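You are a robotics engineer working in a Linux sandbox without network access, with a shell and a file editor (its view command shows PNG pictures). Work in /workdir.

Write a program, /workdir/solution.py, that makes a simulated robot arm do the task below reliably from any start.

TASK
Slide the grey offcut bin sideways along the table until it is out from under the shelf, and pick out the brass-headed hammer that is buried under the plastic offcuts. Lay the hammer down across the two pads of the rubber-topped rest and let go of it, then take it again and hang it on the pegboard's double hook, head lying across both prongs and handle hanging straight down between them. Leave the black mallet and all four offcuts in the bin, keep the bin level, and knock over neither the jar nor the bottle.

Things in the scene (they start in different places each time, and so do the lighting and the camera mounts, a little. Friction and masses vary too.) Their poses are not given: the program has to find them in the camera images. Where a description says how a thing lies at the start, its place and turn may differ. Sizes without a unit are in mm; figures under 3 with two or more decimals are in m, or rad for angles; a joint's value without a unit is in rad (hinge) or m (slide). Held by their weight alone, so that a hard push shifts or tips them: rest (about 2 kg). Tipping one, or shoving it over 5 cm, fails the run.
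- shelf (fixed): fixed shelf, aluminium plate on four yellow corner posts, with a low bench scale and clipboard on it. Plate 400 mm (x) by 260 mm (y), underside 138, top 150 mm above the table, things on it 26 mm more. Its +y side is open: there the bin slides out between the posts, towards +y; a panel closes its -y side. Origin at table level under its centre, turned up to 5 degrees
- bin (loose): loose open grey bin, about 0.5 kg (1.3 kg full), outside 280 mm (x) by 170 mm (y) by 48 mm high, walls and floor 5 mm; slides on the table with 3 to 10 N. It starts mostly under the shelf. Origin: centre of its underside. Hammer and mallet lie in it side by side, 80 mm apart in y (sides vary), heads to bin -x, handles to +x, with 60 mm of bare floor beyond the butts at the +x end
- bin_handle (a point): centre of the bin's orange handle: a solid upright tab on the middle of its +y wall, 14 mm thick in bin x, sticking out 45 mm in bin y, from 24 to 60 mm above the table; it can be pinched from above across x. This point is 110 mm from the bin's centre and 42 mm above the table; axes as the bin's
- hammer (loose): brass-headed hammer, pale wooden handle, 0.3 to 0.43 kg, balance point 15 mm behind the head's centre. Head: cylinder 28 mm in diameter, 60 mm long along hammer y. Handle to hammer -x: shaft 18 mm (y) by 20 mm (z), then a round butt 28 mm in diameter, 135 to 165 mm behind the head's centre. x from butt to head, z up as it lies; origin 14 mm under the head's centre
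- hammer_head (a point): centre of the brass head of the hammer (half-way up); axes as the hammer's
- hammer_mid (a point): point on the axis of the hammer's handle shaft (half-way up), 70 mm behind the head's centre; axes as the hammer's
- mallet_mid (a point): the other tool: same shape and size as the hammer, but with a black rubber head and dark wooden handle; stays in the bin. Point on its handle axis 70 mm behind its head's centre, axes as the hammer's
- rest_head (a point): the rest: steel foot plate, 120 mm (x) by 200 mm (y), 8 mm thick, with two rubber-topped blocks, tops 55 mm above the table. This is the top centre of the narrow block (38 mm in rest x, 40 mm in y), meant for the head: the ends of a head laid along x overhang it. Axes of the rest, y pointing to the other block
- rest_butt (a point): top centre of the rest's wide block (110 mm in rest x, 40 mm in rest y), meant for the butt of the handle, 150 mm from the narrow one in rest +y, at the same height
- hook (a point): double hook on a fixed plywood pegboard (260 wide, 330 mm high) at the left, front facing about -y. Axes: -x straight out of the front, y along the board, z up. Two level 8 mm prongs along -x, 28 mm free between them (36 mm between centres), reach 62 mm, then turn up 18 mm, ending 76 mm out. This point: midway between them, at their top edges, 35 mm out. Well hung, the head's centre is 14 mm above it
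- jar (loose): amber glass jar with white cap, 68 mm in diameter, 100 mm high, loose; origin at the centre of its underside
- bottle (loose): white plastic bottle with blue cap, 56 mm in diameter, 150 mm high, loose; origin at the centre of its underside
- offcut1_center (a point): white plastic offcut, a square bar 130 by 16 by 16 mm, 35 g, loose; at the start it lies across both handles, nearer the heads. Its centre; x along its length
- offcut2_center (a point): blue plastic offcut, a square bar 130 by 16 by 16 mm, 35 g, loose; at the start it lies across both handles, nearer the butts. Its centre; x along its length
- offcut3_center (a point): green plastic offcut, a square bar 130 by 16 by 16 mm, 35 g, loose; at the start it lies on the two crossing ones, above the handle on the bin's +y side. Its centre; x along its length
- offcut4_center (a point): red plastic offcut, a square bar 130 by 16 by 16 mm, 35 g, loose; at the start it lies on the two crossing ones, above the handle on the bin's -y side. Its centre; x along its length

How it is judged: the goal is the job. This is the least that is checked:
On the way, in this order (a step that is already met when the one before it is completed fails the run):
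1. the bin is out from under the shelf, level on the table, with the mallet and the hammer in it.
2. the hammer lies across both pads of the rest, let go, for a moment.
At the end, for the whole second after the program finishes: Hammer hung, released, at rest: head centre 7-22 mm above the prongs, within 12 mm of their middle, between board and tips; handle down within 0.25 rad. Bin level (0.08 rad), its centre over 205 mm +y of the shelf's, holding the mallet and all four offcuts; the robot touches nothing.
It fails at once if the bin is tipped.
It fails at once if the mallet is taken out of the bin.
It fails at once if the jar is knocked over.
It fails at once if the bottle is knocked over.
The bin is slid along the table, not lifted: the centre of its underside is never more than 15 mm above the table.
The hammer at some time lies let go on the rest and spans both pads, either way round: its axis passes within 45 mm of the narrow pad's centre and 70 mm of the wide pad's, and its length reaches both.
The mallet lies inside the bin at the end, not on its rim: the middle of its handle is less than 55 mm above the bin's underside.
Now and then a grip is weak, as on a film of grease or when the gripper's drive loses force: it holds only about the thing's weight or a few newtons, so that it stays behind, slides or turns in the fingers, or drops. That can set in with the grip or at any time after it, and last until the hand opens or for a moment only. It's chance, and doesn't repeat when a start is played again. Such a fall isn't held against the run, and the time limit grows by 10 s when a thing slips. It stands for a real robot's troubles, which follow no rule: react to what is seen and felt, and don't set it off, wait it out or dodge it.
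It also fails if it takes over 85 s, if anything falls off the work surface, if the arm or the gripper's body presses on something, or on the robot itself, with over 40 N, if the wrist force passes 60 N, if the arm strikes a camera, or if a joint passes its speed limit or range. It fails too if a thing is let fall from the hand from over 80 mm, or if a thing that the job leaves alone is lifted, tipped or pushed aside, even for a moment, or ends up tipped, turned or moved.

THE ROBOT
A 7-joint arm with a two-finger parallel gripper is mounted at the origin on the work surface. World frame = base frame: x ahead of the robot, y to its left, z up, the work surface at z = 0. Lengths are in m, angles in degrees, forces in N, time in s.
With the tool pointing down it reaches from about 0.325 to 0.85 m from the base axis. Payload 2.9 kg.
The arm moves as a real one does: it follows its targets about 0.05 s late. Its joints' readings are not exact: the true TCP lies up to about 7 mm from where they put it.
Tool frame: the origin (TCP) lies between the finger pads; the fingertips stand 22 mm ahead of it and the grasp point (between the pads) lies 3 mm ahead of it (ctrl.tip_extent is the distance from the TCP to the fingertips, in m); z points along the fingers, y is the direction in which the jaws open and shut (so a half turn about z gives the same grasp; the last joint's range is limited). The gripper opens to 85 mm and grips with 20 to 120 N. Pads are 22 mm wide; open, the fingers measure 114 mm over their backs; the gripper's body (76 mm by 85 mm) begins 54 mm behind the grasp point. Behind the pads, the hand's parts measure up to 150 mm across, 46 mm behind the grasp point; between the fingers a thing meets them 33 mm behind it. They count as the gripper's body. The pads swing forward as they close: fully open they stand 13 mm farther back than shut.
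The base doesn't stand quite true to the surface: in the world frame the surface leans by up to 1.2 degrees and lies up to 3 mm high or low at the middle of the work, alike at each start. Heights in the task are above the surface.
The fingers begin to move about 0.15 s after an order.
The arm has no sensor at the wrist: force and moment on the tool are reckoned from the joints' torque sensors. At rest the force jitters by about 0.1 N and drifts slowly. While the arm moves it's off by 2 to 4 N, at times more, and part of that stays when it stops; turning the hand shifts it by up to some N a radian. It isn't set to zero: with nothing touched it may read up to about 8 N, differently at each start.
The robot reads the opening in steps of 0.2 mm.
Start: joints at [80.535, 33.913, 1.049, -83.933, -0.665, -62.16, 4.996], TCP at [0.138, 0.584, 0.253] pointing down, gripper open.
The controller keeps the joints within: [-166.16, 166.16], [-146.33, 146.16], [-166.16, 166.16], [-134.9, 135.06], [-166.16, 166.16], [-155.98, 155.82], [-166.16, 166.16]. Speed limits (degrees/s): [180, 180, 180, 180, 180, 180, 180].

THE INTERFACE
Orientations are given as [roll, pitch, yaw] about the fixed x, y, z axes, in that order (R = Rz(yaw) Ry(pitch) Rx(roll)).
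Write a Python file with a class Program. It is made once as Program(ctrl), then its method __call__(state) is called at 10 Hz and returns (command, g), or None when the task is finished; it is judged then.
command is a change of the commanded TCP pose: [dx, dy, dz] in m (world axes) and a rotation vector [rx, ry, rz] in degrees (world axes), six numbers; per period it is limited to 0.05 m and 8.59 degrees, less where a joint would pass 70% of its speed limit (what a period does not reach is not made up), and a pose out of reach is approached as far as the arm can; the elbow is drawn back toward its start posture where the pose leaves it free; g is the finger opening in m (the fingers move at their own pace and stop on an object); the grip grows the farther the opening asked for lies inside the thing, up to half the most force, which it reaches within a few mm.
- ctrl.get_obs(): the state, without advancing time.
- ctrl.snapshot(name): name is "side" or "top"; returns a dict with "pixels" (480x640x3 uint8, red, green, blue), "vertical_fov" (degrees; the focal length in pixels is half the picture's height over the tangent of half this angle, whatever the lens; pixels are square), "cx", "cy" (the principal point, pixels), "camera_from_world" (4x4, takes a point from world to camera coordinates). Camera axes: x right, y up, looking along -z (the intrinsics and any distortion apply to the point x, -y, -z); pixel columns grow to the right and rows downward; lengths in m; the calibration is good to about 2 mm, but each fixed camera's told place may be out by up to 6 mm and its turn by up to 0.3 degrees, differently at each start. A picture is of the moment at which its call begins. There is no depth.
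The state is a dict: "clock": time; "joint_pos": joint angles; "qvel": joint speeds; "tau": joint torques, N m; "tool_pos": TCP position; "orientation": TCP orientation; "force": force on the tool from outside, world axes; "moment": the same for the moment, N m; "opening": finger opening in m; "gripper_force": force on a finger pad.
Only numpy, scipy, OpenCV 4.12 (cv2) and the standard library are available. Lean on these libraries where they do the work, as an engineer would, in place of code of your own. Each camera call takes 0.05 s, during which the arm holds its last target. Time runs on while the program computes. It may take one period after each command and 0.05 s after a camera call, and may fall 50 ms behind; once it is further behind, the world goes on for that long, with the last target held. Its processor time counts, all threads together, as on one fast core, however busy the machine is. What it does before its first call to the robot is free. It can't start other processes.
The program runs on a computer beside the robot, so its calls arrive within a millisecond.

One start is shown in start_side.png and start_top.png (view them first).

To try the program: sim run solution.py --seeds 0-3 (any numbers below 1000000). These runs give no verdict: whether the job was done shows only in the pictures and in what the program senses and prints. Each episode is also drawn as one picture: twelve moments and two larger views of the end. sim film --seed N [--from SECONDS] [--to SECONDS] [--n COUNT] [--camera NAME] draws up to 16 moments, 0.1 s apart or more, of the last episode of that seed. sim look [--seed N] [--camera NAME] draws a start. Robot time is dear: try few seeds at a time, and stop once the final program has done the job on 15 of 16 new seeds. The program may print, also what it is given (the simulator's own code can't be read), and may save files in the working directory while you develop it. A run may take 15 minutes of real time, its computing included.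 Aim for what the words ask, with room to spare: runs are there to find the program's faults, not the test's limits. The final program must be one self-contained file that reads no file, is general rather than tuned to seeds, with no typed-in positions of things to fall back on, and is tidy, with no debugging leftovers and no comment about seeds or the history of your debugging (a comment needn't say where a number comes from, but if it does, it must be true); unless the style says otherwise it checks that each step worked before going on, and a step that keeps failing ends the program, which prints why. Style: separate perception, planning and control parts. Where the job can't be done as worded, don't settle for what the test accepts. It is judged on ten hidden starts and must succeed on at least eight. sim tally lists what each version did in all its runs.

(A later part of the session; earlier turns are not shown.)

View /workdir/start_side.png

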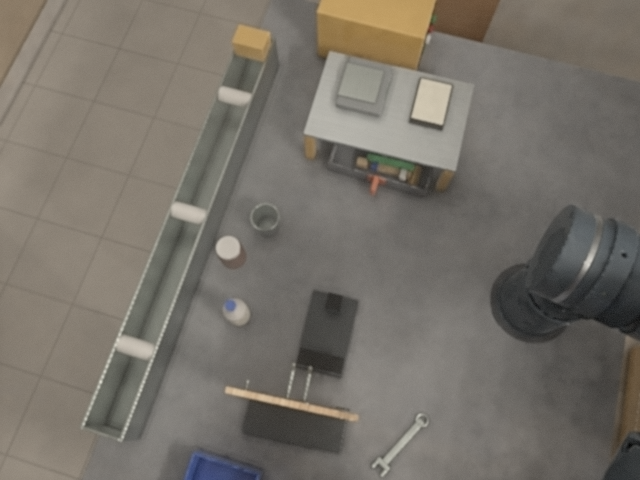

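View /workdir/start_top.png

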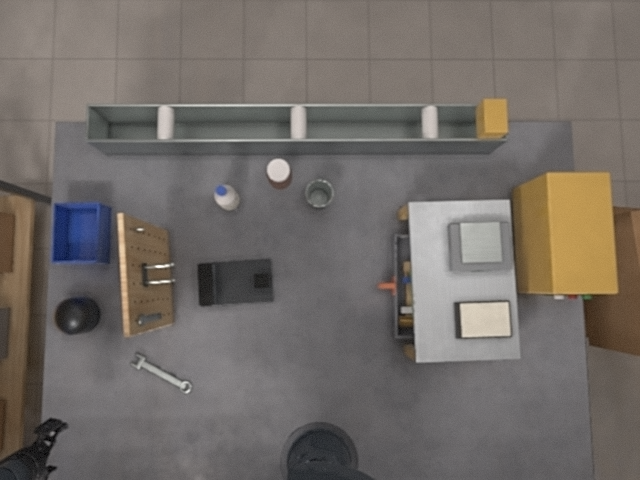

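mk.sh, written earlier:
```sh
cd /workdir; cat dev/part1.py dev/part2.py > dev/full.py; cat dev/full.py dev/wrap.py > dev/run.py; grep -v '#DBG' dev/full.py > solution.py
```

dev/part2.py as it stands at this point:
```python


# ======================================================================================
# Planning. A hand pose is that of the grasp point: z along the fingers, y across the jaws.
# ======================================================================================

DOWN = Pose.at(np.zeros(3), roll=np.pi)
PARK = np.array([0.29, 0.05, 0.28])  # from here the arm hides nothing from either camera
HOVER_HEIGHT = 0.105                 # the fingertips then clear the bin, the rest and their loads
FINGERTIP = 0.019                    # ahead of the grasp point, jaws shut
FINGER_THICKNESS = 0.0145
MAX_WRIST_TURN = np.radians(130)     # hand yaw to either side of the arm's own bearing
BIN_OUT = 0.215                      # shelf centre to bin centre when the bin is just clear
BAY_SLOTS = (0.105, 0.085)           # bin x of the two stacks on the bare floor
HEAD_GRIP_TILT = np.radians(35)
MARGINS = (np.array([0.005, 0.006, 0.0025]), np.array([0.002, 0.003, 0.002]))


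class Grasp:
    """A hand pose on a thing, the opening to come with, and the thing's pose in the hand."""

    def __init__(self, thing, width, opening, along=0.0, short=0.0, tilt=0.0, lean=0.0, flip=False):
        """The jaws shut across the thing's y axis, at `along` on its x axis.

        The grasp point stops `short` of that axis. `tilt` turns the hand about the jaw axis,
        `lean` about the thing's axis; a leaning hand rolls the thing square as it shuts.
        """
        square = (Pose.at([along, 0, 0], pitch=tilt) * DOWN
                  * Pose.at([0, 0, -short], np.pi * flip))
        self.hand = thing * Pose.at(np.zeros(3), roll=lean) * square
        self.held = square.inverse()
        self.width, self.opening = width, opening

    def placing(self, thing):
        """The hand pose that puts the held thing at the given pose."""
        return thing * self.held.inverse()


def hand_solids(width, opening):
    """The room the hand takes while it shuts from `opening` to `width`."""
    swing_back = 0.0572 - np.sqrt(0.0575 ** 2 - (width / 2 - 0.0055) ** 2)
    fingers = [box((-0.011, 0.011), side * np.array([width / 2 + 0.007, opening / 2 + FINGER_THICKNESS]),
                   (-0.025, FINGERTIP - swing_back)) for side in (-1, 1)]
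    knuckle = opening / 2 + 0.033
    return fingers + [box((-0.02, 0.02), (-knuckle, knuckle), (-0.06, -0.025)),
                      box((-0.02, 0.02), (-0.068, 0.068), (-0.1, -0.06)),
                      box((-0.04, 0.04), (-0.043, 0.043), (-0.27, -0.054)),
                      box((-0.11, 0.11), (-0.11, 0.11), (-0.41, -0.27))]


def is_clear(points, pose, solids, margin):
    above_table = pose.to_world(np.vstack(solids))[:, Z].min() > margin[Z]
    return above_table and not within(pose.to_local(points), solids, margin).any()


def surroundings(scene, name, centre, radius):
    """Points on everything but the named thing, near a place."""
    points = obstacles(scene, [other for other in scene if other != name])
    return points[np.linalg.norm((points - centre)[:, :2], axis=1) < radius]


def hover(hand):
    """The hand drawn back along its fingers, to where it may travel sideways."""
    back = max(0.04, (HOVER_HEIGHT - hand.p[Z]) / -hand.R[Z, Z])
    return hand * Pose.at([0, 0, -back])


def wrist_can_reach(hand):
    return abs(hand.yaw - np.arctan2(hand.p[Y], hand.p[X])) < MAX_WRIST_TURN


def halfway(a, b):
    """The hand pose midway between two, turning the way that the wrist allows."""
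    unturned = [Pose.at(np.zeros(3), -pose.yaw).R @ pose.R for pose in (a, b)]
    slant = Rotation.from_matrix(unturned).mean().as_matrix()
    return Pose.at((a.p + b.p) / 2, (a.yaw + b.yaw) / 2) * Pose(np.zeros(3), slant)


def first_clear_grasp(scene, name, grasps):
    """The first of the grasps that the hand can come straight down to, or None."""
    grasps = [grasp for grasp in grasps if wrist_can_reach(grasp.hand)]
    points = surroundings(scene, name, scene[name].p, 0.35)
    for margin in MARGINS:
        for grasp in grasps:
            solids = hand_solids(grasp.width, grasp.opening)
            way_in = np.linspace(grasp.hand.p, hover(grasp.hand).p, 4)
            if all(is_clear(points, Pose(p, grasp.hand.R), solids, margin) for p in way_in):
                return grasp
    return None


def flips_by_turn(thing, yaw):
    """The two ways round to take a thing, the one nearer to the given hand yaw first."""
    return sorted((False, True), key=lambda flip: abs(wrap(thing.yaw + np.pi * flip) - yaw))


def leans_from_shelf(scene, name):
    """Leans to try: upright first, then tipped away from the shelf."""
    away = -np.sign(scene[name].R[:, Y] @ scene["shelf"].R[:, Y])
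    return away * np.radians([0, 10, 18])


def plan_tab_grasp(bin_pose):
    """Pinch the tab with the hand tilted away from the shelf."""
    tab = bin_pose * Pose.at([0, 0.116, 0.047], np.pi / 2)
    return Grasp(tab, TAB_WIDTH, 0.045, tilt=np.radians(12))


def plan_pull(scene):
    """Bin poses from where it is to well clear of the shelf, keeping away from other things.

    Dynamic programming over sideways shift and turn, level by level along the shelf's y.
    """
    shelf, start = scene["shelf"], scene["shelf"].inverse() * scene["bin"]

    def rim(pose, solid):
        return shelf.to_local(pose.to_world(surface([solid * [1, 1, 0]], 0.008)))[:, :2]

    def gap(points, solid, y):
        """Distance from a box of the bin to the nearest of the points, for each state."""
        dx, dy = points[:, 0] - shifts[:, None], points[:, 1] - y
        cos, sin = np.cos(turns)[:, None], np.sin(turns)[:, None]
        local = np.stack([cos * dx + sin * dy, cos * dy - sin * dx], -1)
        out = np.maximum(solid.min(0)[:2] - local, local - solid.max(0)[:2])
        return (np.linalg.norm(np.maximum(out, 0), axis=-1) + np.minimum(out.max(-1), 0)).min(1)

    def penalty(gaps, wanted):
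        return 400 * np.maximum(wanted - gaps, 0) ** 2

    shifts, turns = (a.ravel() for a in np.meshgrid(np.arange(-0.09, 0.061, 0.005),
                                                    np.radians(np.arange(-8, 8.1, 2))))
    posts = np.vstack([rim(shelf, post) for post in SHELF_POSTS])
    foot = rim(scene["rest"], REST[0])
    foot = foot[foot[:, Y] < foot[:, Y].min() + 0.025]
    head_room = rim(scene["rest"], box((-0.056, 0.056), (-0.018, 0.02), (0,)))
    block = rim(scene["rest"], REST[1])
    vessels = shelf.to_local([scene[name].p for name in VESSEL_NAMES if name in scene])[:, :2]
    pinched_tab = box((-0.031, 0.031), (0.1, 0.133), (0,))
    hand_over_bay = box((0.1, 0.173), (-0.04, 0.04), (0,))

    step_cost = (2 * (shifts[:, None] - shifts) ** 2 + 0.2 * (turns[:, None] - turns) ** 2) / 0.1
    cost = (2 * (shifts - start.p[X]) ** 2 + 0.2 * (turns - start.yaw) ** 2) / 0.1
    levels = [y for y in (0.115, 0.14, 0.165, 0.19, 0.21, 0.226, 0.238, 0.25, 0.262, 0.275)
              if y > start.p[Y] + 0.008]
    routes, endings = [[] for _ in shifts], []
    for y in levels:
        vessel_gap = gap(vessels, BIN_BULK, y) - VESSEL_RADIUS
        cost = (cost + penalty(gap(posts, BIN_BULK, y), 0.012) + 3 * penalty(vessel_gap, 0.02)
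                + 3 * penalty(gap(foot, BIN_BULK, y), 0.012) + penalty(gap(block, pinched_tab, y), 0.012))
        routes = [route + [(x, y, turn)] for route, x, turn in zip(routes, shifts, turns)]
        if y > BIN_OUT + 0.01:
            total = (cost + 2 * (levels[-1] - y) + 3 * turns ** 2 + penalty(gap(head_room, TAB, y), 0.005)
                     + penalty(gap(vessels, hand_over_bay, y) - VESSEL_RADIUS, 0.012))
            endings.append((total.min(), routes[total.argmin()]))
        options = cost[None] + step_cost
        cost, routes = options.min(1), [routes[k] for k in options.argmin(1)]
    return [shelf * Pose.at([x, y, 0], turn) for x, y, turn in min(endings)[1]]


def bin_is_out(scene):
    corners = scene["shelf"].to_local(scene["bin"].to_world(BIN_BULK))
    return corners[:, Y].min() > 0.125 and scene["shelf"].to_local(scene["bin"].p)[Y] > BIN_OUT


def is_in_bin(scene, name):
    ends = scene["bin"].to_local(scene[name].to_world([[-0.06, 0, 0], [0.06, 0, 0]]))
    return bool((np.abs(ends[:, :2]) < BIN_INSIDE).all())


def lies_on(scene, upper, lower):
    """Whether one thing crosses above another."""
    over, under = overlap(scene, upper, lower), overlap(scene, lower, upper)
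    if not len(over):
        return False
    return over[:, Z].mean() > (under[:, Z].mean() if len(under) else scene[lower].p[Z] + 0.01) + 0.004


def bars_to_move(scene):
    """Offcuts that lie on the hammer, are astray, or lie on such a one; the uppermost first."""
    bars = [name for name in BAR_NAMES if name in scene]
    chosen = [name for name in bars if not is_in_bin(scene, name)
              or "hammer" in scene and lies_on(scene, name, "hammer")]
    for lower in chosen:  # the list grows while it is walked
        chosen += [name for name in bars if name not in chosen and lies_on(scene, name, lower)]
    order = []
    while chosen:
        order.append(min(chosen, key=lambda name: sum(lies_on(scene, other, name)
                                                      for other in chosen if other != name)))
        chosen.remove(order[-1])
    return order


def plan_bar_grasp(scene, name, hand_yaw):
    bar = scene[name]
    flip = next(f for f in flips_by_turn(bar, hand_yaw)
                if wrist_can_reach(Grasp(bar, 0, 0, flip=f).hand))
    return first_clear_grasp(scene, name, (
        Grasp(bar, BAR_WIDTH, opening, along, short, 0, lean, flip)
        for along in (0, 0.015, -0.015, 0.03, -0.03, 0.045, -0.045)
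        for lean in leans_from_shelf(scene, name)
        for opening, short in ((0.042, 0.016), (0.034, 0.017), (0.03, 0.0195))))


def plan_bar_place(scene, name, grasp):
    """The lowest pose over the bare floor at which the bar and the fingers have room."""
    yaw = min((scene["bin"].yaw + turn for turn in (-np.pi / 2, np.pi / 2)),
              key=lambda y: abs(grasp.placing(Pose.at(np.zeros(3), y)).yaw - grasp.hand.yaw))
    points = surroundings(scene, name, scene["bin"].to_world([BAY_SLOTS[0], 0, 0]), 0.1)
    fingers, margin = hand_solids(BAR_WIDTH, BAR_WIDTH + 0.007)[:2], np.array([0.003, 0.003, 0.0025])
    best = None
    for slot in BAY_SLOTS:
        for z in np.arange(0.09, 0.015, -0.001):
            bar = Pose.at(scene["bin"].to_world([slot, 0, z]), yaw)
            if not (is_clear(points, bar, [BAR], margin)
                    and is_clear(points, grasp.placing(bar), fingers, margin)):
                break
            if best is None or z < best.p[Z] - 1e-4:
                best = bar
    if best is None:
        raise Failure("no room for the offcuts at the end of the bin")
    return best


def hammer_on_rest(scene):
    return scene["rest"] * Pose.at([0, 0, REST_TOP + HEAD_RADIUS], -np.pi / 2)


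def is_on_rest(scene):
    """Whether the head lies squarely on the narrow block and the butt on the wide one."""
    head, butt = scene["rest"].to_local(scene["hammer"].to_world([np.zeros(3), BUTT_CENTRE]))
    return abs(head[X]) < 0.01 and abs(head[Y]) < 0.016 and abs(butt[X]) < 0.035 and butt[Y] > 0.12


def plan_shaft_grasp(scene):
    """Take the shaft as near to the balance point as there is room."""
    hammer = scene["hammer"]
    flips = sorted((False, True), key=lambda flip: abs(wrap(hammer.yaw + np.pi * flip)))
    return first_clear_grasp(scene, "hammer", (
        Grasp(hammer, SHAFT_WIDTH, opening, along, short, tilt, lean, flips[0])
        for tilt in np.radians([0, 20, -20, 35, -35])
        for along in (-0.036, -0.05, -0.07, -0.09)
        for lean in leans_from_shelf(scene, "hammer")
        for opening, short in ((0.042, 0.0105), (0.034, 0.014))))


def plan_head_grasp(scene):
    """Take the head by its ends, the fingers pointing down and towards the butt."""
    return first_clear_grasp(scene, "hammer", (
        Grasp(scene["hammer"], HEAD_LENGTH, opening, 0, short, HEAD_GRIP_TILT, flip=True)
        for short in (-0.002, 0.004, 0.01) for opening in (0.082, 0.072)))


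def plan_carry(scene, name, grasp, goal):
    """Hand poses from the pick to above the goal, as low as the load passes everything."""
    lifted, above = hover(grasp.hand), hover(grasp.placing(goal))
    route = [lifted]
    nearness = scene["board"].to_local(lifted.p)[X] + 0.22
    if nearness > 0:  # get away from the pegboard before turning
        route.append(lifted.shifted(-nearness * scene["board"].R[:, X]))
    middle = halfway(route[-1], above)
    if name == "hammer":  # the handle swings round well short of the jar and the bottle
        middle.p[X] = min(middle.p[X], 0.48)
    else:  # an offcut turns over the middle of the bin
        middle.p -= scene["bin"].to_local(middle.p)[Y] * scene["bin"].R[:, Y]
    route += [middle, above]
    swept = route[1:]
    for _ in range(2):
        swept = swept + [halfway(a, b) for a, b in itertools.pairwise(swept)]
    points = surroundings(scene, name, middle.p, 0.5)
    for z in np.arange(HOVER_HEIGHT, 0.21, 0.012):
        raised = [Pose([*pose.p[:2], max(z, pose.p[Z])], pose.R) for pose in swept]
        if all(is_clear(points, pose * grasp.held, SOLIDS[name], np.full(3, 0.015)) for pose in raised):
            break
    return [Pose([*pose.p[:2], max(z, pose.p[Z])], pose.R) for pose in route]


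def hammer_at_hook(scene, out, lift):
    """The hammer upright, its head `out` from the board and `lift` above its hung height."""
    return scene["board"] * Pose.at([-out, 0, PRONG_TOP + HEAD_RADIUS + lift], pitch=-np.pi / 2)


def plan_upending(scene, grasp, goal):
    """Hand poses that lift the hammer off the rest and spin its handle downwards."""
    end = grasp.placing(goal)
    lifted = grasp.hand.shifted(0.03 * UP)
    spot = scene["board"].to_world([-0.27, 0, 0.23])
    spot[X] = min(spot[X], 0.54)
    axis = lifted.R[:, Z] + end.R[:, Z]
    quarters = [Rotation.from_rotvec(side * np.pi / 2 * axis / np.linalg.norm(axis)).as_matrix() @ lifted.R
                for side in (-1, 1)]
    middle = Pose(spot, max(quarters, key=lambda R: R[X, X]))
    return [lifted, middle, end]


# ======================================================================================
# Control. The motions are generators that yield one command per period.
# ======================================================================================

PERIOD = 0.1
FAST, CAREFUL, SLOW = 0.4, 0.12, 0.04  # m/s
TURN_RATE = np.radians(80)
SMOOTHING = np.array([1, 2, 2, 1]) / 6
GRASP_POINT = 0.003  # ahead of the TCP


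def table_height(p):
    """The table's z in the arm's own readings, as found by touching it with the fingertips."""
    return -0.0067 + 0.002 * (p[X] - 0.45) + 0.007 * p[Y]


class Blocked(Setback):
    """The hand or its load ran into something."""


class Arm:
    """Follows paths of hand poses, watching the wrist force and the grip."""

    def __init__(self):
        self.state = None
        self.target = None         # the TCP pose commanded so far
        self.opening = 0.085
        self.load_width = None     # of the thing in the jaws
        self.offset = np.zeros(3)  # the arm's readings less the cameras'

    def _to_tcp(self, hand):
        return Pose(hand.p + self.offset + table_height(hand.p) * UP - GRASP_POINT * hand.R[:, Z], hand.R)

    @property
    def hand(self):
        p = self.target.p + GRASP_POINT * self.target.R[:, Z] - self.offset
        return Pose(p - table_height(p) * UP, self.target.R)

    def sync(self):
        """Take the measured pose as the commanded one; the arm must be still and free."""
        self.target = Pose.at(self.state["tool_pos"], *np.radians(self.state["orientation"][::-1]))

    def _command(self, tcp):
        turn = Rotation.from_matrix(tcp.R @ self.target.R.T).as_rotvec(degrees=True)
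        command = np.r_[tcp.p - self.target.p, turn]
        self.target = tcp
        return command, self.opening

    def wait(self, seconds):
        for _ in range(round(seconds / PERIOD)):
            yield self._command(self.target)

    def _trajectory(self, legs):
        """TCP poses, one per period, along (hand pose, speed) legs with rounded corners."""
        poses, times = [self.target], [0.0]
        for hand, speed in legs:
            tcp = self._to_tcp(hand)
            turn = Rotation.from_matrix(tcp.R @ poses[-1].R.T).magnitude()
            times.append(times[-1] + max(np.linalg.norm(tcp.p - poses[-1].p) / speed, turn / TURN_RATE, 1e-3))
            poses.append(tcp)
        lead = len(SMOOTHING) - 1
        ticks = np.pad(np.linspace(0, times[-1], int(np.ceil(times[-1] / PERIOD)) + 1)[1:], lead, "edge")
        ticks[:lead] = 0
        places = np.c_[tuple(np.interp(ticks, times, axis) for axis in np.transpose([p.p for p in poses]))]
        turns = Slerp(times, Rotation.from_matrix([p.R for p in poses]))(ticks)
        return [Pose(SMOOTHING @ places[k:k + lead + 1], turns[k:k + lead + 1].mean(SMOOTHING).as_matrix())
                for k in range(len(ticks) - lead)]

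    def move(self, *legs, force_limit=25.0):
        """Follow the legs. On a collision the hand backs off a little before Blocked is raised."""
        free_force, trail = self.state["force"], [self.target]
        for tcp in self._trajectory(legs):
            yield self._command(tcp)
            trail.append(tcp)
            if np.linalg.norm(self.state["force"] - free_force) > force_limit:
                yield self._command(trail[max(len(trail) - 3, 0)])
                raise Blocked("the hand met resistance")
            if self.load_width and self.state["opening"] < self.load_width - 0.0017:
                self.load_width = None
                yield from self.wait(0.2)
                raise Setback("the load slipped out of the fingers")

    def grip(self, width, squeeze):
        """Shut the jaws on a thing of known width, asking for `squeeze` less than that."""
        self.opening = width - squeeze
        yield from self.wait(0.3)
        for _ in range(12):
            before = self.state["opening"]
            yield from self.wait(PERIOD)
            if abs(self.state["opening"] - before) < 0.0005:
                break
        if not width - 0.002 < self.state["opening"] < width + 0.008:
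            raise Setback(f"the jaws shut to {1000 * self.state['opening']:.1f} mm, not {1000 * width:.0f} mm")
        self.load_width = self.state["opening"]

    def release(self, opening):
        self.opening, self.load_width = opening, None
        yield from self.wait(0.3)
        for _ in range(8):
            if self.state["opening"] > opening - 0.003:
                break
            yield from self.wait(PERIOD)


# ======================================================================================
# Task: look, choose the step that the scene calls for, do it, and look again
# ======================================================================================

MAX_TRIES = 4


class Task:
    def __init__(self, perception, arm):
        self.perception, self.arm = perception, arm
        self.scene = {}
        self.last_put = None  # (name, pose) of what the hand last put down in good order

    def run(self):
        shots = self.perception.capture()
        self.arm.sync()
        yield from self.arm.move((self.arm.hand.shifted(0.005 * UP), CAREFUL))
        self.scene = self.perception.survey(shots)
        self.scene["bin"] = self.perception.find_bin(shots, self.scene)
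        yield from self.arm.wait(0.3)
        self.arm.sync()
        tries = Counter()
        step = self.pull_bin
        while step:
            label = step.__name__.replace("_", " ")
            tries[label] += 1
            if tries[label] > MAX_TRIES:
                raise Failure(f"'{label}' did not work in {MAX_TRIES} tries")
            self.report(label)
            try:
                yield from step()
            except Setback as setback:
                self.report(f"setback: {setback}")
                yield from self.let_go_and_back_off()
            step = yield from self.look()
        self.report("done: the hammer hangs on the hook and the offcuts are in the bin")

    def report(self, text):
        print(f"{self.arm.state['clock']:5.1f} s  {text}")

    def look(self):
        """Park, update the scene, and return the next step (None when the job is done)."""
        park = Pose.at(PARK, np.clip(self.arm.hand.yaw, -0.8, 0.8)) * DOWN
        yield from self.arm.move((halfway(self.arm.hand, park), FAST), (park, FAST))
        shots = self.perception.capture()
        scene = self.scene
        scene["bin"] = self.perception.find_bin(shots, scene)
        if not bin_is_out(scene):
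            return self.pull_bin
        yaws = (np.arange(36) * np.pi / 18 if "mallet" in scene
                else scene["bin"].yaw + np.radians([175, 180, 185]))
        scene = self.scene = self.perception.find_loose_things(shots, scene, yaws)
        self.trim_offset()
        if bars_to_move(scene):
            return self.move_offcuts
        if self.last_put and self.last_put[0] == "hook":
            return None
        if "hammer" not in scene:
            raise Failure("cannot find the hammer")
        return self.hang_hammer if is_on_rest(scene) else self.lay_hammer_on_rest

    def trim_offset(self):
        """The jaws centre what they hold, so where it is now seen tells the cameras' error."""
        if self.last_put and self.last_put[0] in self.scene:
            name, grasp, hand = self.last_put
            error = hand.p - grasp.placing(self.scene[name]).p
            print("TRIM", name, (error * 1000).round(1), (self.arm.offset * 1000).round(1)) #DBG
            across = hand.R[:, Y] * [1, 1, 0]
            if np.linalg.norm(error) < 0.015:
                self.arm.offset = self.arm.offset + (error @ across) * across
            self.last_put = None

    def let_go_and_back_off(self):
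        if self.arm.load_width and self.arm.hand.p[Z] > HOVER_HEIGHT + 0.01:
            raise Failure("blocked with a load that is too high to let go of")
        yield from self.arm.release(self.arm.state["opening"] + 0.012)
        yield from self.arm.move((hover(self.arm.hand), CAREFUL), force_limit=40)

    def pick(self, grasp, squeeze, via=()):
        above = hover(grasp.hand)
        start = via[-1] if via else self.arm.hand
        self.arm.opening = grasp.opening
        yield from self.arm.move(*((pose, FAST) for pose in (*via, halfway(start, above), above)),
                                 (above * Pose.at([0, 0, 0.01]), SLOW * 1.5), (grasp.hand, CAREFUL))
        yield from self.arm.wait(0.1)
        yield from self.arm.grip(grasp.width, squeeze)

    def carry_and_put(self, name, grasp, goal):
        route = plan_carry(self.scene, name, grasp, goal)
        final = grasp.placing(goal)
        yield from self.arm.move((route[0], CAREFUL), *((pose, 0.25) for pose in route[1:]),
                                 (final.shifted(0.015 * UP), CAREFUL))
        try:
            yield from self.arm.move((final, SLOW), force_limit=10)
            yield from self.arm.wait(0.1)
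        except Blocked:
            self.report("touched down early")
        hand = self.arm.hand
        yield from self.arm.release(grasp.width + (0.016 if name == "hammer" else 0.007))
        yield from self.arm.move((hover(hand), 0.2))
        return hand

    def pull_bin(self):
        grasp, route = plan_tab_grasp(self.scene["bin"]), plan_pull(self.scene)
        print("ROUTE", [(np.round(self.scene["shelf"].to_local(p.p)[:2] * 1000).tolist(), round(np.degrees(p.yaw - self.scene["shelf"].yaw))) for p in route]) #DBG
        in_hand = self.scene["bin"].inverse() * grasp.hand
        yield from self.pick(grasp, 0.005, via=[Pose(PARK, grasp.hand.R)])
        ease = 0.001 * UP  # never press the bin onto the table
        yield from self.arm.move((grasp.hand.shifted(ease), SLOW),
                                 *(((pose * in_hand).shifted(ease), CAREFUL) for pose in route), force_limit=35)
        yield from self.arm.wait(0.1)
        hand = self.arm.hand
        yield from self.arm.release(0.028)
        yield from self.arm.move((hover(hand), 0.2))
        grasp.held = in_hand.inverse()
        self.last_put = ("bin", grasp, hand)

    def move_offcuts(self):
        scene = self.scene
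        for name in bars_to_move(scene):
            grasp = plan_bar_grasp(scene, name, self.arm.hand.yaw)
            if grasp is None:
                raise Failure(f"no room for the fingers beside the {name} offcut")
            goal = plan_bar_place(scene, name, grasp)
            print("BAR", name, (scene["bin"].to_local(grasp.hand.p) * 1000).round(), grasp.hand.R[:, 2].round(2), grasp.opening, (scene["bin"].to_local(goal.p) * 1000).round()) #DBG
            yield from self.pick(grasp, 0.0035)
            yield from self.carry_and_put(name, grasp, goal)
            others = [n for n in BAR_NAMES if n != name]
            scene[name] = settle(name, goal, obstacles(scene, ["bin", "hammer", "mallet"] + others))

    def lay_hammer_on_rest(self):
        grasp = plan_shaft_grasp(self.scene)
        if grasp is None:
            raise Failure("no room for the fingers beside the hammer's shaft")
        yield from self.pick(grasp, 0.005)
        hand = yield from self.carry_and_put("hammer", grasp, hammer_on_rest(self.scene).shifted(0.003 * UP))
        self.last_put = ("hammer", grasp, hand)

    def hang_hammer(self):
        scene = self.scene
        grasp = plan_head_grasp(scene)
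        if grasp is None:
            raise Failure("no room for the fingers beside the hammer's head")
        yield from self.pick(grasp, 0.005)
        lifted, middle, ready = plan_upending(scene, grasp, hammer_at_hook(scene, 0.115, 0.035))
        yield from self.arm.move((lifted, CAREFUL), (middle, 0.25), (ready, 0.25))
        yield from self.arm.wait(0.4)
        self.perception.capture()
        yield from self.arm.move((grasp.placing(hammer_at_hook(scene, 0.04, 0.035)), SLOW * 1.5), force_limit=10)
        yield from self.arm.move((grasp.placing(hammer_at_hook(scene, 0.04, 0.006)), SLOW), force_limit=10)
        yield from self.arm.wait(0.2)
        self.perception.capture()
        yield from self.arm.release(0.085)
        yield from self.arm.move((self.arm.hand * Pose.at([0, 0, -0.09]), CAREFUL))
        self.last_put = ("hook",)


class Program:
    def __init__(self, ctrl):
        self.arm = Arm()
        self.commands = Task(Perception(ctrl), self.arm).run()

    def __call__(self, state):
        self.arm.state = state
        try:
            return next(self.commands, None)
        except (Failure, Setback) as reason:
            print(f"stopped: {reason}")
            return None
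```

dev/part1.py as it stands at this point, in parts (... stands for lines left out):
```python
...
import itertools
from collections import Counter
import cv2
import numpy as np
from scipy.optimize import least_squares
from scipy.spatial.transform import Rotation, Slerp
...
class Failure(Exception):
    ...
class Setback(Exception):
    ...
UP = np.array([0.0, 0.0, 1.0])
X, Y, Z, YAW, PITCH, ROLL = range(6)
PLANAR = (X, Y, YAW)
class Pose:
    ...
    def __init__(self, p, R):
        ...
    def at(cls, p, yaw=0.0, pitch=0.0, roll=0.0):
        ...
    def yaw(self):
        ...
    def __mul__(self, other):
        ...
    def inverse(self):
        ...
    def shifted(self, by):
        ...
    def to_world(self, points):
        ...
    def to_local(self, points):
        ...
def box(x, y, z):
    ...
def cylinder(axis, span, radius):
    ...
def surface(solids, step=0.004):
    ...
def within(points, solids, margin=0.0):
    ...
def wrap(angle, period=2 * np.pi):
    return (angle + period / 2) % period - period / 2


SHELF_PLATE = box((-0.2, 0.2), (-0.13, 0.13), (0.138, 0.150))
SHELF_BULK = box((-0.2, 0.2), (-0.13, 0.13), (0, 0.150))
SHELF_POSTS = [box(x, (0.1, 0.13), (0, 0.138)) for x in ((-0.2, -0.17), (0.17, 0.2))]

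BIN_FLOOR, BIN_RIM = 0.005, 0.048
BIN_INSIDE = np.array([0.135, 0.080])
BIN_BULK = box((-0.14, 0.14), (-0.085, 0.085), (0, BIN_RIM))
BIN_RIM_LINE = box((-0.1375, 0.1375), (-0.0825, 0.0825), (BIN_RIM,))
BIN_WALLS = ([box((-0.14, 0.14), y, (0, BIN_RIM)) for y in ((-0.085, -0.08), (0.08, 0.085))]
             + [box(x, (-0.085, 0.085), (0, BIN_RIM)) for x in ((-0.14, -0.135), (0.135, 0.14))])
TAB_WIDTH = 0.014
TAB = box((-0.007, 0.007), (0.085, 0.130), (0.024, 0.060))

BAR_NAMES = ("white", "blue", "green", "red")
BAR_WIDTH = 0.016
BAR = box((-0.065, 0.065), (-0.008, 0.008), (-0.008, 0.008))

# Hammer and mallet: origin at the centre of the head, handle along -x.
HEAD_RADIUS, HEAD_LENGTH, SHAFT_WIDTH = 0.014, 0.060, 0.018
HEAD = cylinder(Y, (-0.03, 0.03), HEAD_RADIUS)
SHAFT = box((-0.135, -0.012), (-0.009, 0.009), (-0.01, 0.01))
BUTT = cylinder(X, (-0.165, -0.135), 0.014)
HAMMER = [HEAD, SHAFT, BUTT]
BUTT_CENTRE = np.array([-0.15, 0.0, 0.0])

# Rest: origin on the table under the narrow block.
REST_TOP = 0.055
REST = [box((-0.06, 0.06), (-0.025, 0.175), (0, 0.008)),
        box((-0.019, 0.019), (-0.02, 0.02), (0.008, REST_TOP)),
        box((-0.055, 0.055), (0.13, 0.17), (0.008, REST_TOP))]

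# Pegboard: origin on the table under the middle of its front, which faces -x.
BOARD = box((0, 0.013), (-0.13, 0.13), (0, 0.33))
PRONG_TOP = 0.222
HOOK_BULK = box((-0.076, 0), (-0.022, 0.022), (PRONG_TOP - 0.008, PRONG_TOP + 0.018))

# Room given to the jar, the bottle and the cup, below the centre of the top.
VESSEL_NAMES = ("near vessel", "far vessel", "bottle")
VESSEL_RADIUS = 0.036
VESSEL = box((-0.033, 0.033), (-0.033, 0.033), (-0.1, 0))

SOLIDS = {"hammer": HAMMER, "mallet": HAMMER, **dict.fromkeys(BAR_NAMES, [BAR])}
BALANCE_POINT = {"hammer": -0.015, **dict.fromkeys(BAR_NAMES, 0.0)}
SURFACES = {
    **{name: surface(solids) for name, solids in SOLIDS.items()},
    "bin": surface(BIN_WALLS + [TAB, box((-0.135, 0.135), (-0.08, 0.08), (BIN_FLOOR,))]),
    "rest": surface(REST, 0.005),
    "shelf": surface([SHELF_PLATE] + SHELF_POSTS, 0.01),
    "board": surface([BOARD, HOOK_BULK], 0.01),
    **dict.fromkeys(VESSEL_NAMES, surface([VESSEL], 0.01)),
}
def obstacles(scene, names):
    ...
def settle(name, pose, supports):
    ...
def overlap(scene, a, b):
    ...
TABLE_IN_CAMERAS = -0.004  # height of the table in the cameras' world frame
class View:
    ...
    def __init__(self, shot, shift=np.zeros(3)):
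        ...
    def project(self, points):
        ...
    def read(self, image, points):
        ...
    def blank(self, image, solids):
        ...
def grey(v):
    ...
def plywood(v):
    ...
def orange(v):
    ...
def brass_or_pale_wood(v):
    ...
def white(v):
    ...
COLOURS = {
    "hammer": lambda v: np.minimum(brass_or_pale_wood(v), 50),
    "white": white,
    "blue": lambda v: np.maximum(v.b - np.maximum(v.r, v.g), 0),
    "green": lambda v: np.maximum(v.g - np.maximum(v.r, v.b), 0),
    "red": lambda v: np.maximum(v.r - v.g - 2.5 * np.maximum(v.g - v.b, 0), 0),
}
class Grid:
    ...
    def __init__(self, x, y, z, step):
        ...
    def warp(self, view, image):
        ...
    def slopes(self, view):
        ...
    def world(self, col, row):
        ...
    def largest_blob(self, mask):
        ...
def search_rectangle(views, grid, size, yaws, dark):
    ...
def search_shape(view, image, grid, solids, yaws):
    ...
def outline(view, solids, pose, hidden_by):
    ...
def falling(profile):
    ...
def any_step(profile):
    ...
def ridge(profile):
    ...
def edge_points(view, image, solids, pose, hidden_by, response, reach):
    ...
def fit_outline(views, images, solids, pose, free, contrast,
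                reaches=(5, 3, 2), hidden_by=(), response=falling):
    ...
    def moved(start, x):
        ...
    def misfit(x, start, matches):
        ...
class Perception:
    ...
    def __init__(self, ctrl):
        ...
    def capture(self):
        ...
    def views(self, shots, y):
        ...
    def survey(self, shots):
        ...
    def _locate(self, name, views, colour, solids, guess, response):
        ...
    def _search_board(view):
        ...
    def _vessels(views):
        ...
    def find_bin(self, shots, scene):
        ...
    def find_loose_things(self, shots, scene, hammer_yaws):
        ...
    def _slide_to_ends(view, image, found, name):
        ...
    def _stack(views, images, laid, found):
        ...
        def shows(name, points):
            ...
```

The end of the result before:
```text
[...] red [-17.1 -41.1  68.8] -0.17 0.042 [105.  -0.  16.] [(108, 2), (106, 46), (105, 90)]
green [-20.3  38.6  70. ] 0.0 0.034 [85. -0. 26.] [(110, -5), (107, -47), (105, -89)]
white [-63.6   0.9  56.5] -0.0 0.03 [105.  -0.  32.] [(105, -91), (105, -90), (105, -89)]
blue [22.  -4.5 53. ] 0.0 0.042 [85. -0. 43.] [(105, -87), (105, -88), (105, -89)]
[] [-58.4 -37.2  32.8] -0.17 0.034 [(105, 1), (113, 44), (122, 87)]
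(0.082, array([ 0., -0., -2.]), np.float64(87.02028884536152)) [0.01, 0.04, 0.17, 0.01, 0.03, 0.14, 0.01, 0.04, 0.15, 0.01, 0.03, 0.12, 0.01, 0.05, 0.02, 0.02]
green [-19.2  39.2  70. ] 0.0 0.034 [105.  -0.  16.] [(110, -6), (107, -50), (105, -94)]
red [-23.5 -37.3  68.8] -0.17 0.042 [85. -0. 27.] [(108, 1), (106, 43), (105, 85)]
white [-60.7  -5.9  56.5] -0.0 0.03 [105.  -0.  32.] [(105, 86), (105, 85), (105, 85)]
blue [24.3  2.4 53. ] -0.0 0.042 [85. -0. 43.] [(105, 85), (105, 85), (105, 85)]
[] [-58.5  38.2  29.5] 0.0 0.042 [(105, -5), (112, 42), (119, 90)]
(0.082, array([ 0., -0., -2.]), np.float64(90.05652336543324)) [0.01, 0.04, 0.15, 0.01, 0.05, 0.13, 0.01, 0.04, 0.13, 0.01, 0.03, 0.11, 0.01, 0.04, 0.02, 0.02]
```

```bash
cd /workdir; python3 - <<'E'
s=open('dev/part2.py').read()
a=s.index("    points = surroundings(scene, name, scene[\"bin\"].to_world([BAY"); b=s.index("def hammer_on_rest")
s=s[:a]+'''    points = surroundings(scene, name, scene["bin"].to_world([BAY_SLOTS[0], 0, 0]), 0.1)
    fingers = [grasp.held.to_local(s) for s in hand_solids(BAR_WIDTH, BAR_WIDTH + 0.007)[:2]]
    places = []
    for slot in BAY_SLOTS:
        spot = Pose.at(scene["bin"].to_world([slot, 0, 0]), yaw)
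        local = spot.to_local(points)
        z = max(local[within(local[:, :2], [s[:, :2]], 0.003), Z].max(initial=0) - s[:, Z].min()
                for s in [BAR] + fingers)
        places.append(spot.shifted((z + 0.003) * UP))
    return min(places, key=lambda place: round(place.p[Z], 3))


'''+s[b:]
s=s.replace("((0.042, 0.016), (0.034, 0.017), (0.03, 0.0195))","((0.042, 0.016), (0.042, 0.018), (0.034, 0.018), (0.028, 0.0195))")
s=s.replace("((0.042, 0.0105), (0.034, 0.014))","((0.042, 0.0105), (0.036, 0.0105), (0.036, 0.014))")
s=s.replace("""- VESSEL_RADIUS, 0.012))
""","""- VESSEL_RADIUS, 0.012)
                     + 0.2 * penalty(shelf.p[X] + shifts, NEAREST_BIN_X))
""")
s=s.replace("BAY_SLOTS = (","NEAREST_BIN_X = 0.46                 # any nearer, the arm is cramped over the hammer's head\nBAY_SLOTS = (")
open('dev/part2.py','w').write(s)
s=open('dev/part1.py').read()
s=s.replace("surface([VESSEL], 0.01)),","np.array([(VESSEL_RADIUS * np.cos(a), VESSEL_RADIUS * np.sin(a), -z)\n                                            for a in np.arange(24) * np.pi / 12 for z in np.arange(10) / 100])),")
open('dev/part1.py','w').write(s)
E
sh dev/mk.sh; OMP_NUM_THREADS=1 python3 dev/t6.py | tail -n 20; sim run dev/run.py --seeds 0-1
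```

```text
[] [-60.1 -36.7  29.5] 0.0 0.042 [(105, 0), (112, 48), (119, 96)]
(0.082, array([ 0., -0., -2.]), np.float64(96.67859110702385)) [0.0, 0.04, 0.0, 0.01, 0.02, 0.0, 0.01, 0.03, 0.0, 0.01, 0.03, 0.0, 0.01, 0.03, 0.01, 0.02]
green [-20.7  38.1  71. ] -0.0 0.042 [105.  -0.  16.] [(152, 0), (152, 43), (152, 87)]
red [-20.8 -38.1  68.8] -0.17 0.042 [85.  -0.  27.2] [(108, -8), (106, -50), (105, -92)]
white [-62.4   1.3  55. ] -0.0 0.042 [105.  -0.  32.] [(152, -93), (152, -93), (152, -92)]
blue [17.6 -0.6 53. ] -0.0 0.042 [85.  -0.  43.2] [(105, -95), (105, -94), (105, -92)]
[] [-58.5  38.8  29.5] 0.0 0.036 [(105, -3), (112, 42), (119, 88)]
(0.082, array([ 0., -0., -2.]), np.float64(88.30540512557063)) [0.0, 0.03, 0.0, 0.02, 0.04, 0.0, 0.01, 0.03, 0.0, 0.01, 0.02, 0.0, 0.01, 0.03, 0.01, 0.02]
red [-17.1 -41.1  68.8] -0.17 0.042 [105.  -0.  16.] [(108, 2), (106, 46), (105, 90)]
green [-20.3  38.6  71. ] 0.0 0.042 [85.  -0.  25.2] [(110, -5), (107, -47), (105, -89)]
white [-63.6   0.9  55. ] -0.0 0.042 [105.  -0.  32.] [(105, -91), (105, -90), (105, -89)]
blue [22.  -4.5 53. ] 0.0 0.042 [85.  -0.  43.2] [(105, -87), (105, -88), (105, -89)]
[] [-58.4 -37.2  32.8] -0.17 0.036 [(105, 1), (113, 44), (122, 87)]
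(0.082, array([ 0., -0., -2.]), np.float64(87.02028884536152)) [0.0, 0.03, 0.0, 0.01, 0.02, 0.0, 0.01, 0.02, 0.0, 0.01, 0.02, 0.0, 0.01, 0.05, 0.01, 0.01]
green [-19.2  39.2  71. ] 0.0 0.042 [105.  -0.  16.] [(110, -6), (107, -50), (105, -94)]
red [-23.5 -37.3  68.8] -0.17 0.042 [85.  -0.  27.2] [(108, 1), (106, 43), (105, 85)]
white [-60.7  -5.9  55. ] -0.0 0.042 [105.  -0.  32.] [(105, 86), (105, 85), (105, 85)]
blue [24.3  2.4 53. ] -0.0 0.042 [85.  -0.  43.2] [(105, 85), (105, 85), (105, 85)]
[] [-58.5  38.2  29.5] 0.0 0.042 [(105, -5), (112, 42), (119, 90)]
(0.082, array([ 0., -0., -2.]), np.float64(90.05652336543324)) [0.0, 0.03, 0.0, 0.01, 0.04, 0.0, 0.01, 0.03, 0.0, 0.01, 0.02, 0.0, 0.01, 0.03, 0.02, 0.02]
seed 0: ran (34.34 s, 1.44 s of it while the program computed)
  peaks (forces smoothed over 0.04 s; joint_speed as a share of its limit): {'wrist_N': 18.73, 'joint_speed': 0.44}
  printed:
    ID 1645083
      0.9 s  pull bin
    ROUTE [([5.0, 115.0], 0), ([0.0, 140.0], -2), ([-5.0, 165.0], -4), ([-10.0, 190.0], -6), ([-25.0, 210.0], -6), ([-40.0, 226.0], -4), ([-45.0, 238.0], -4), ([-45.0, 250.0], -2), ([-45.0, 262.0], -2)]
    TRIM bin [-0.3  0.1  1. ] [0. 0. 0.]
      8.7 s  move offcuts
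    BAR red [-16. -39.  71.] [ 0.  0. -1.] 0.042 [105.   0.  16.]
    BAR green [-21.  44.  71.] [ 0.  0. -1.] 0.042 [105.   0.  32.]
     17.6 s  setback: the jaws shut to 13.8 mm, not 16 mm
     19.6 s  move offcuts
    BAR green [-21.  48.  72.] [ 0.  0. -1.] 0.028 [105.   0.  32.]
     21.9 s  setback: the jaws shut to 13.8 mm, not 16 mm
     23.9 s  move offcuts
    BAR green [-22.  53.  71.] [-0. -0. -1.] 0.042 [105.   0.  32.]
     26.3 s  setback: the jaws shut to 14.0 mm, not 16 mm
     28.3 s  move offcuts
    BAR green [-21.  58.  71.] [-0. -0. -1.] 0.042 [105.  -0.  32.]
     30.8 s  setback: the jaws shut to 14.0 mm, not 16 mm
    stopped: 'move offcuts' did not work in 4 tries
seed 1: ran (40.33 s, 1.23 s of it while the program computed)
  peaks (forces smoothed over 0.04 s; joint_speed as a share of its limit): {'wrist_N': 23.61, 'joint_speed': 0.66}
  printed:
    ID 0094664
      0.8 s  pull bin
    ROUTE [([-15.0, 115.0], 2), ([-20.0, 140.0], 6), ([-25.0, 165.0], 8), ([-25.0, 190.0], 8), ([-30.0, 210.0], 8), ([-30.0, 226.0], 8), ([-35.0, 238.0], 6), ([-45.0, 250.0], 4), ([-50.0, 262.0], 2), ([-55.0, 275.0], 0)]
    TRIM bin [ 1.1 -0.8  1. ] [0. 0. 0.]
      8.6 s  move offcuts
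    BAR green [-15.  39.  71.] [-0. -0. -1.] 0.042 [105.  -0.  16.]
    BAR red [-13. -41.  71.] [ 0. -0. -1.] 0.042 [85.  0. 25.]
     17.4 s  setback: the jaws shut to 13.8 mm, not 16 mm
     19.4 s  move offcuts
    BAR red [-11. -35.  69.] [ 0. -0. -1.] 0.042 [85. -0. 27.]
    BAR white [-64.  -6.  55.] [ 0.  0. -1.] 0.042 [105.  -0.  32.]
     27.7 s  setback: the jaws shut to 14.0 mm, not 16 mm
     29.8 s  move offcuts
    BAR white [-61.  -6.  55.] [ 0.  0. -1.] 0.042 [105.   0.  32.]
     32.3 s  setback: the jaws shut to 14.0 mm, not 16 mm
     34.4 s  move offcuts
    BAR white [-60.  -8.  55.] [ 0.  0. -1.] 0.042 [105.  -0.  32.]
     36.7 s  setback: the jaws shut to 14.0 mm, not 16 mm
    stopped: 'move offcuts' did not work in 4 tries
seed 0 drawn, picture: /workdir/pics/film_26_0.png
seed 1 drawn, picture: /workdir/pics/film_26_1.png
2 run
```

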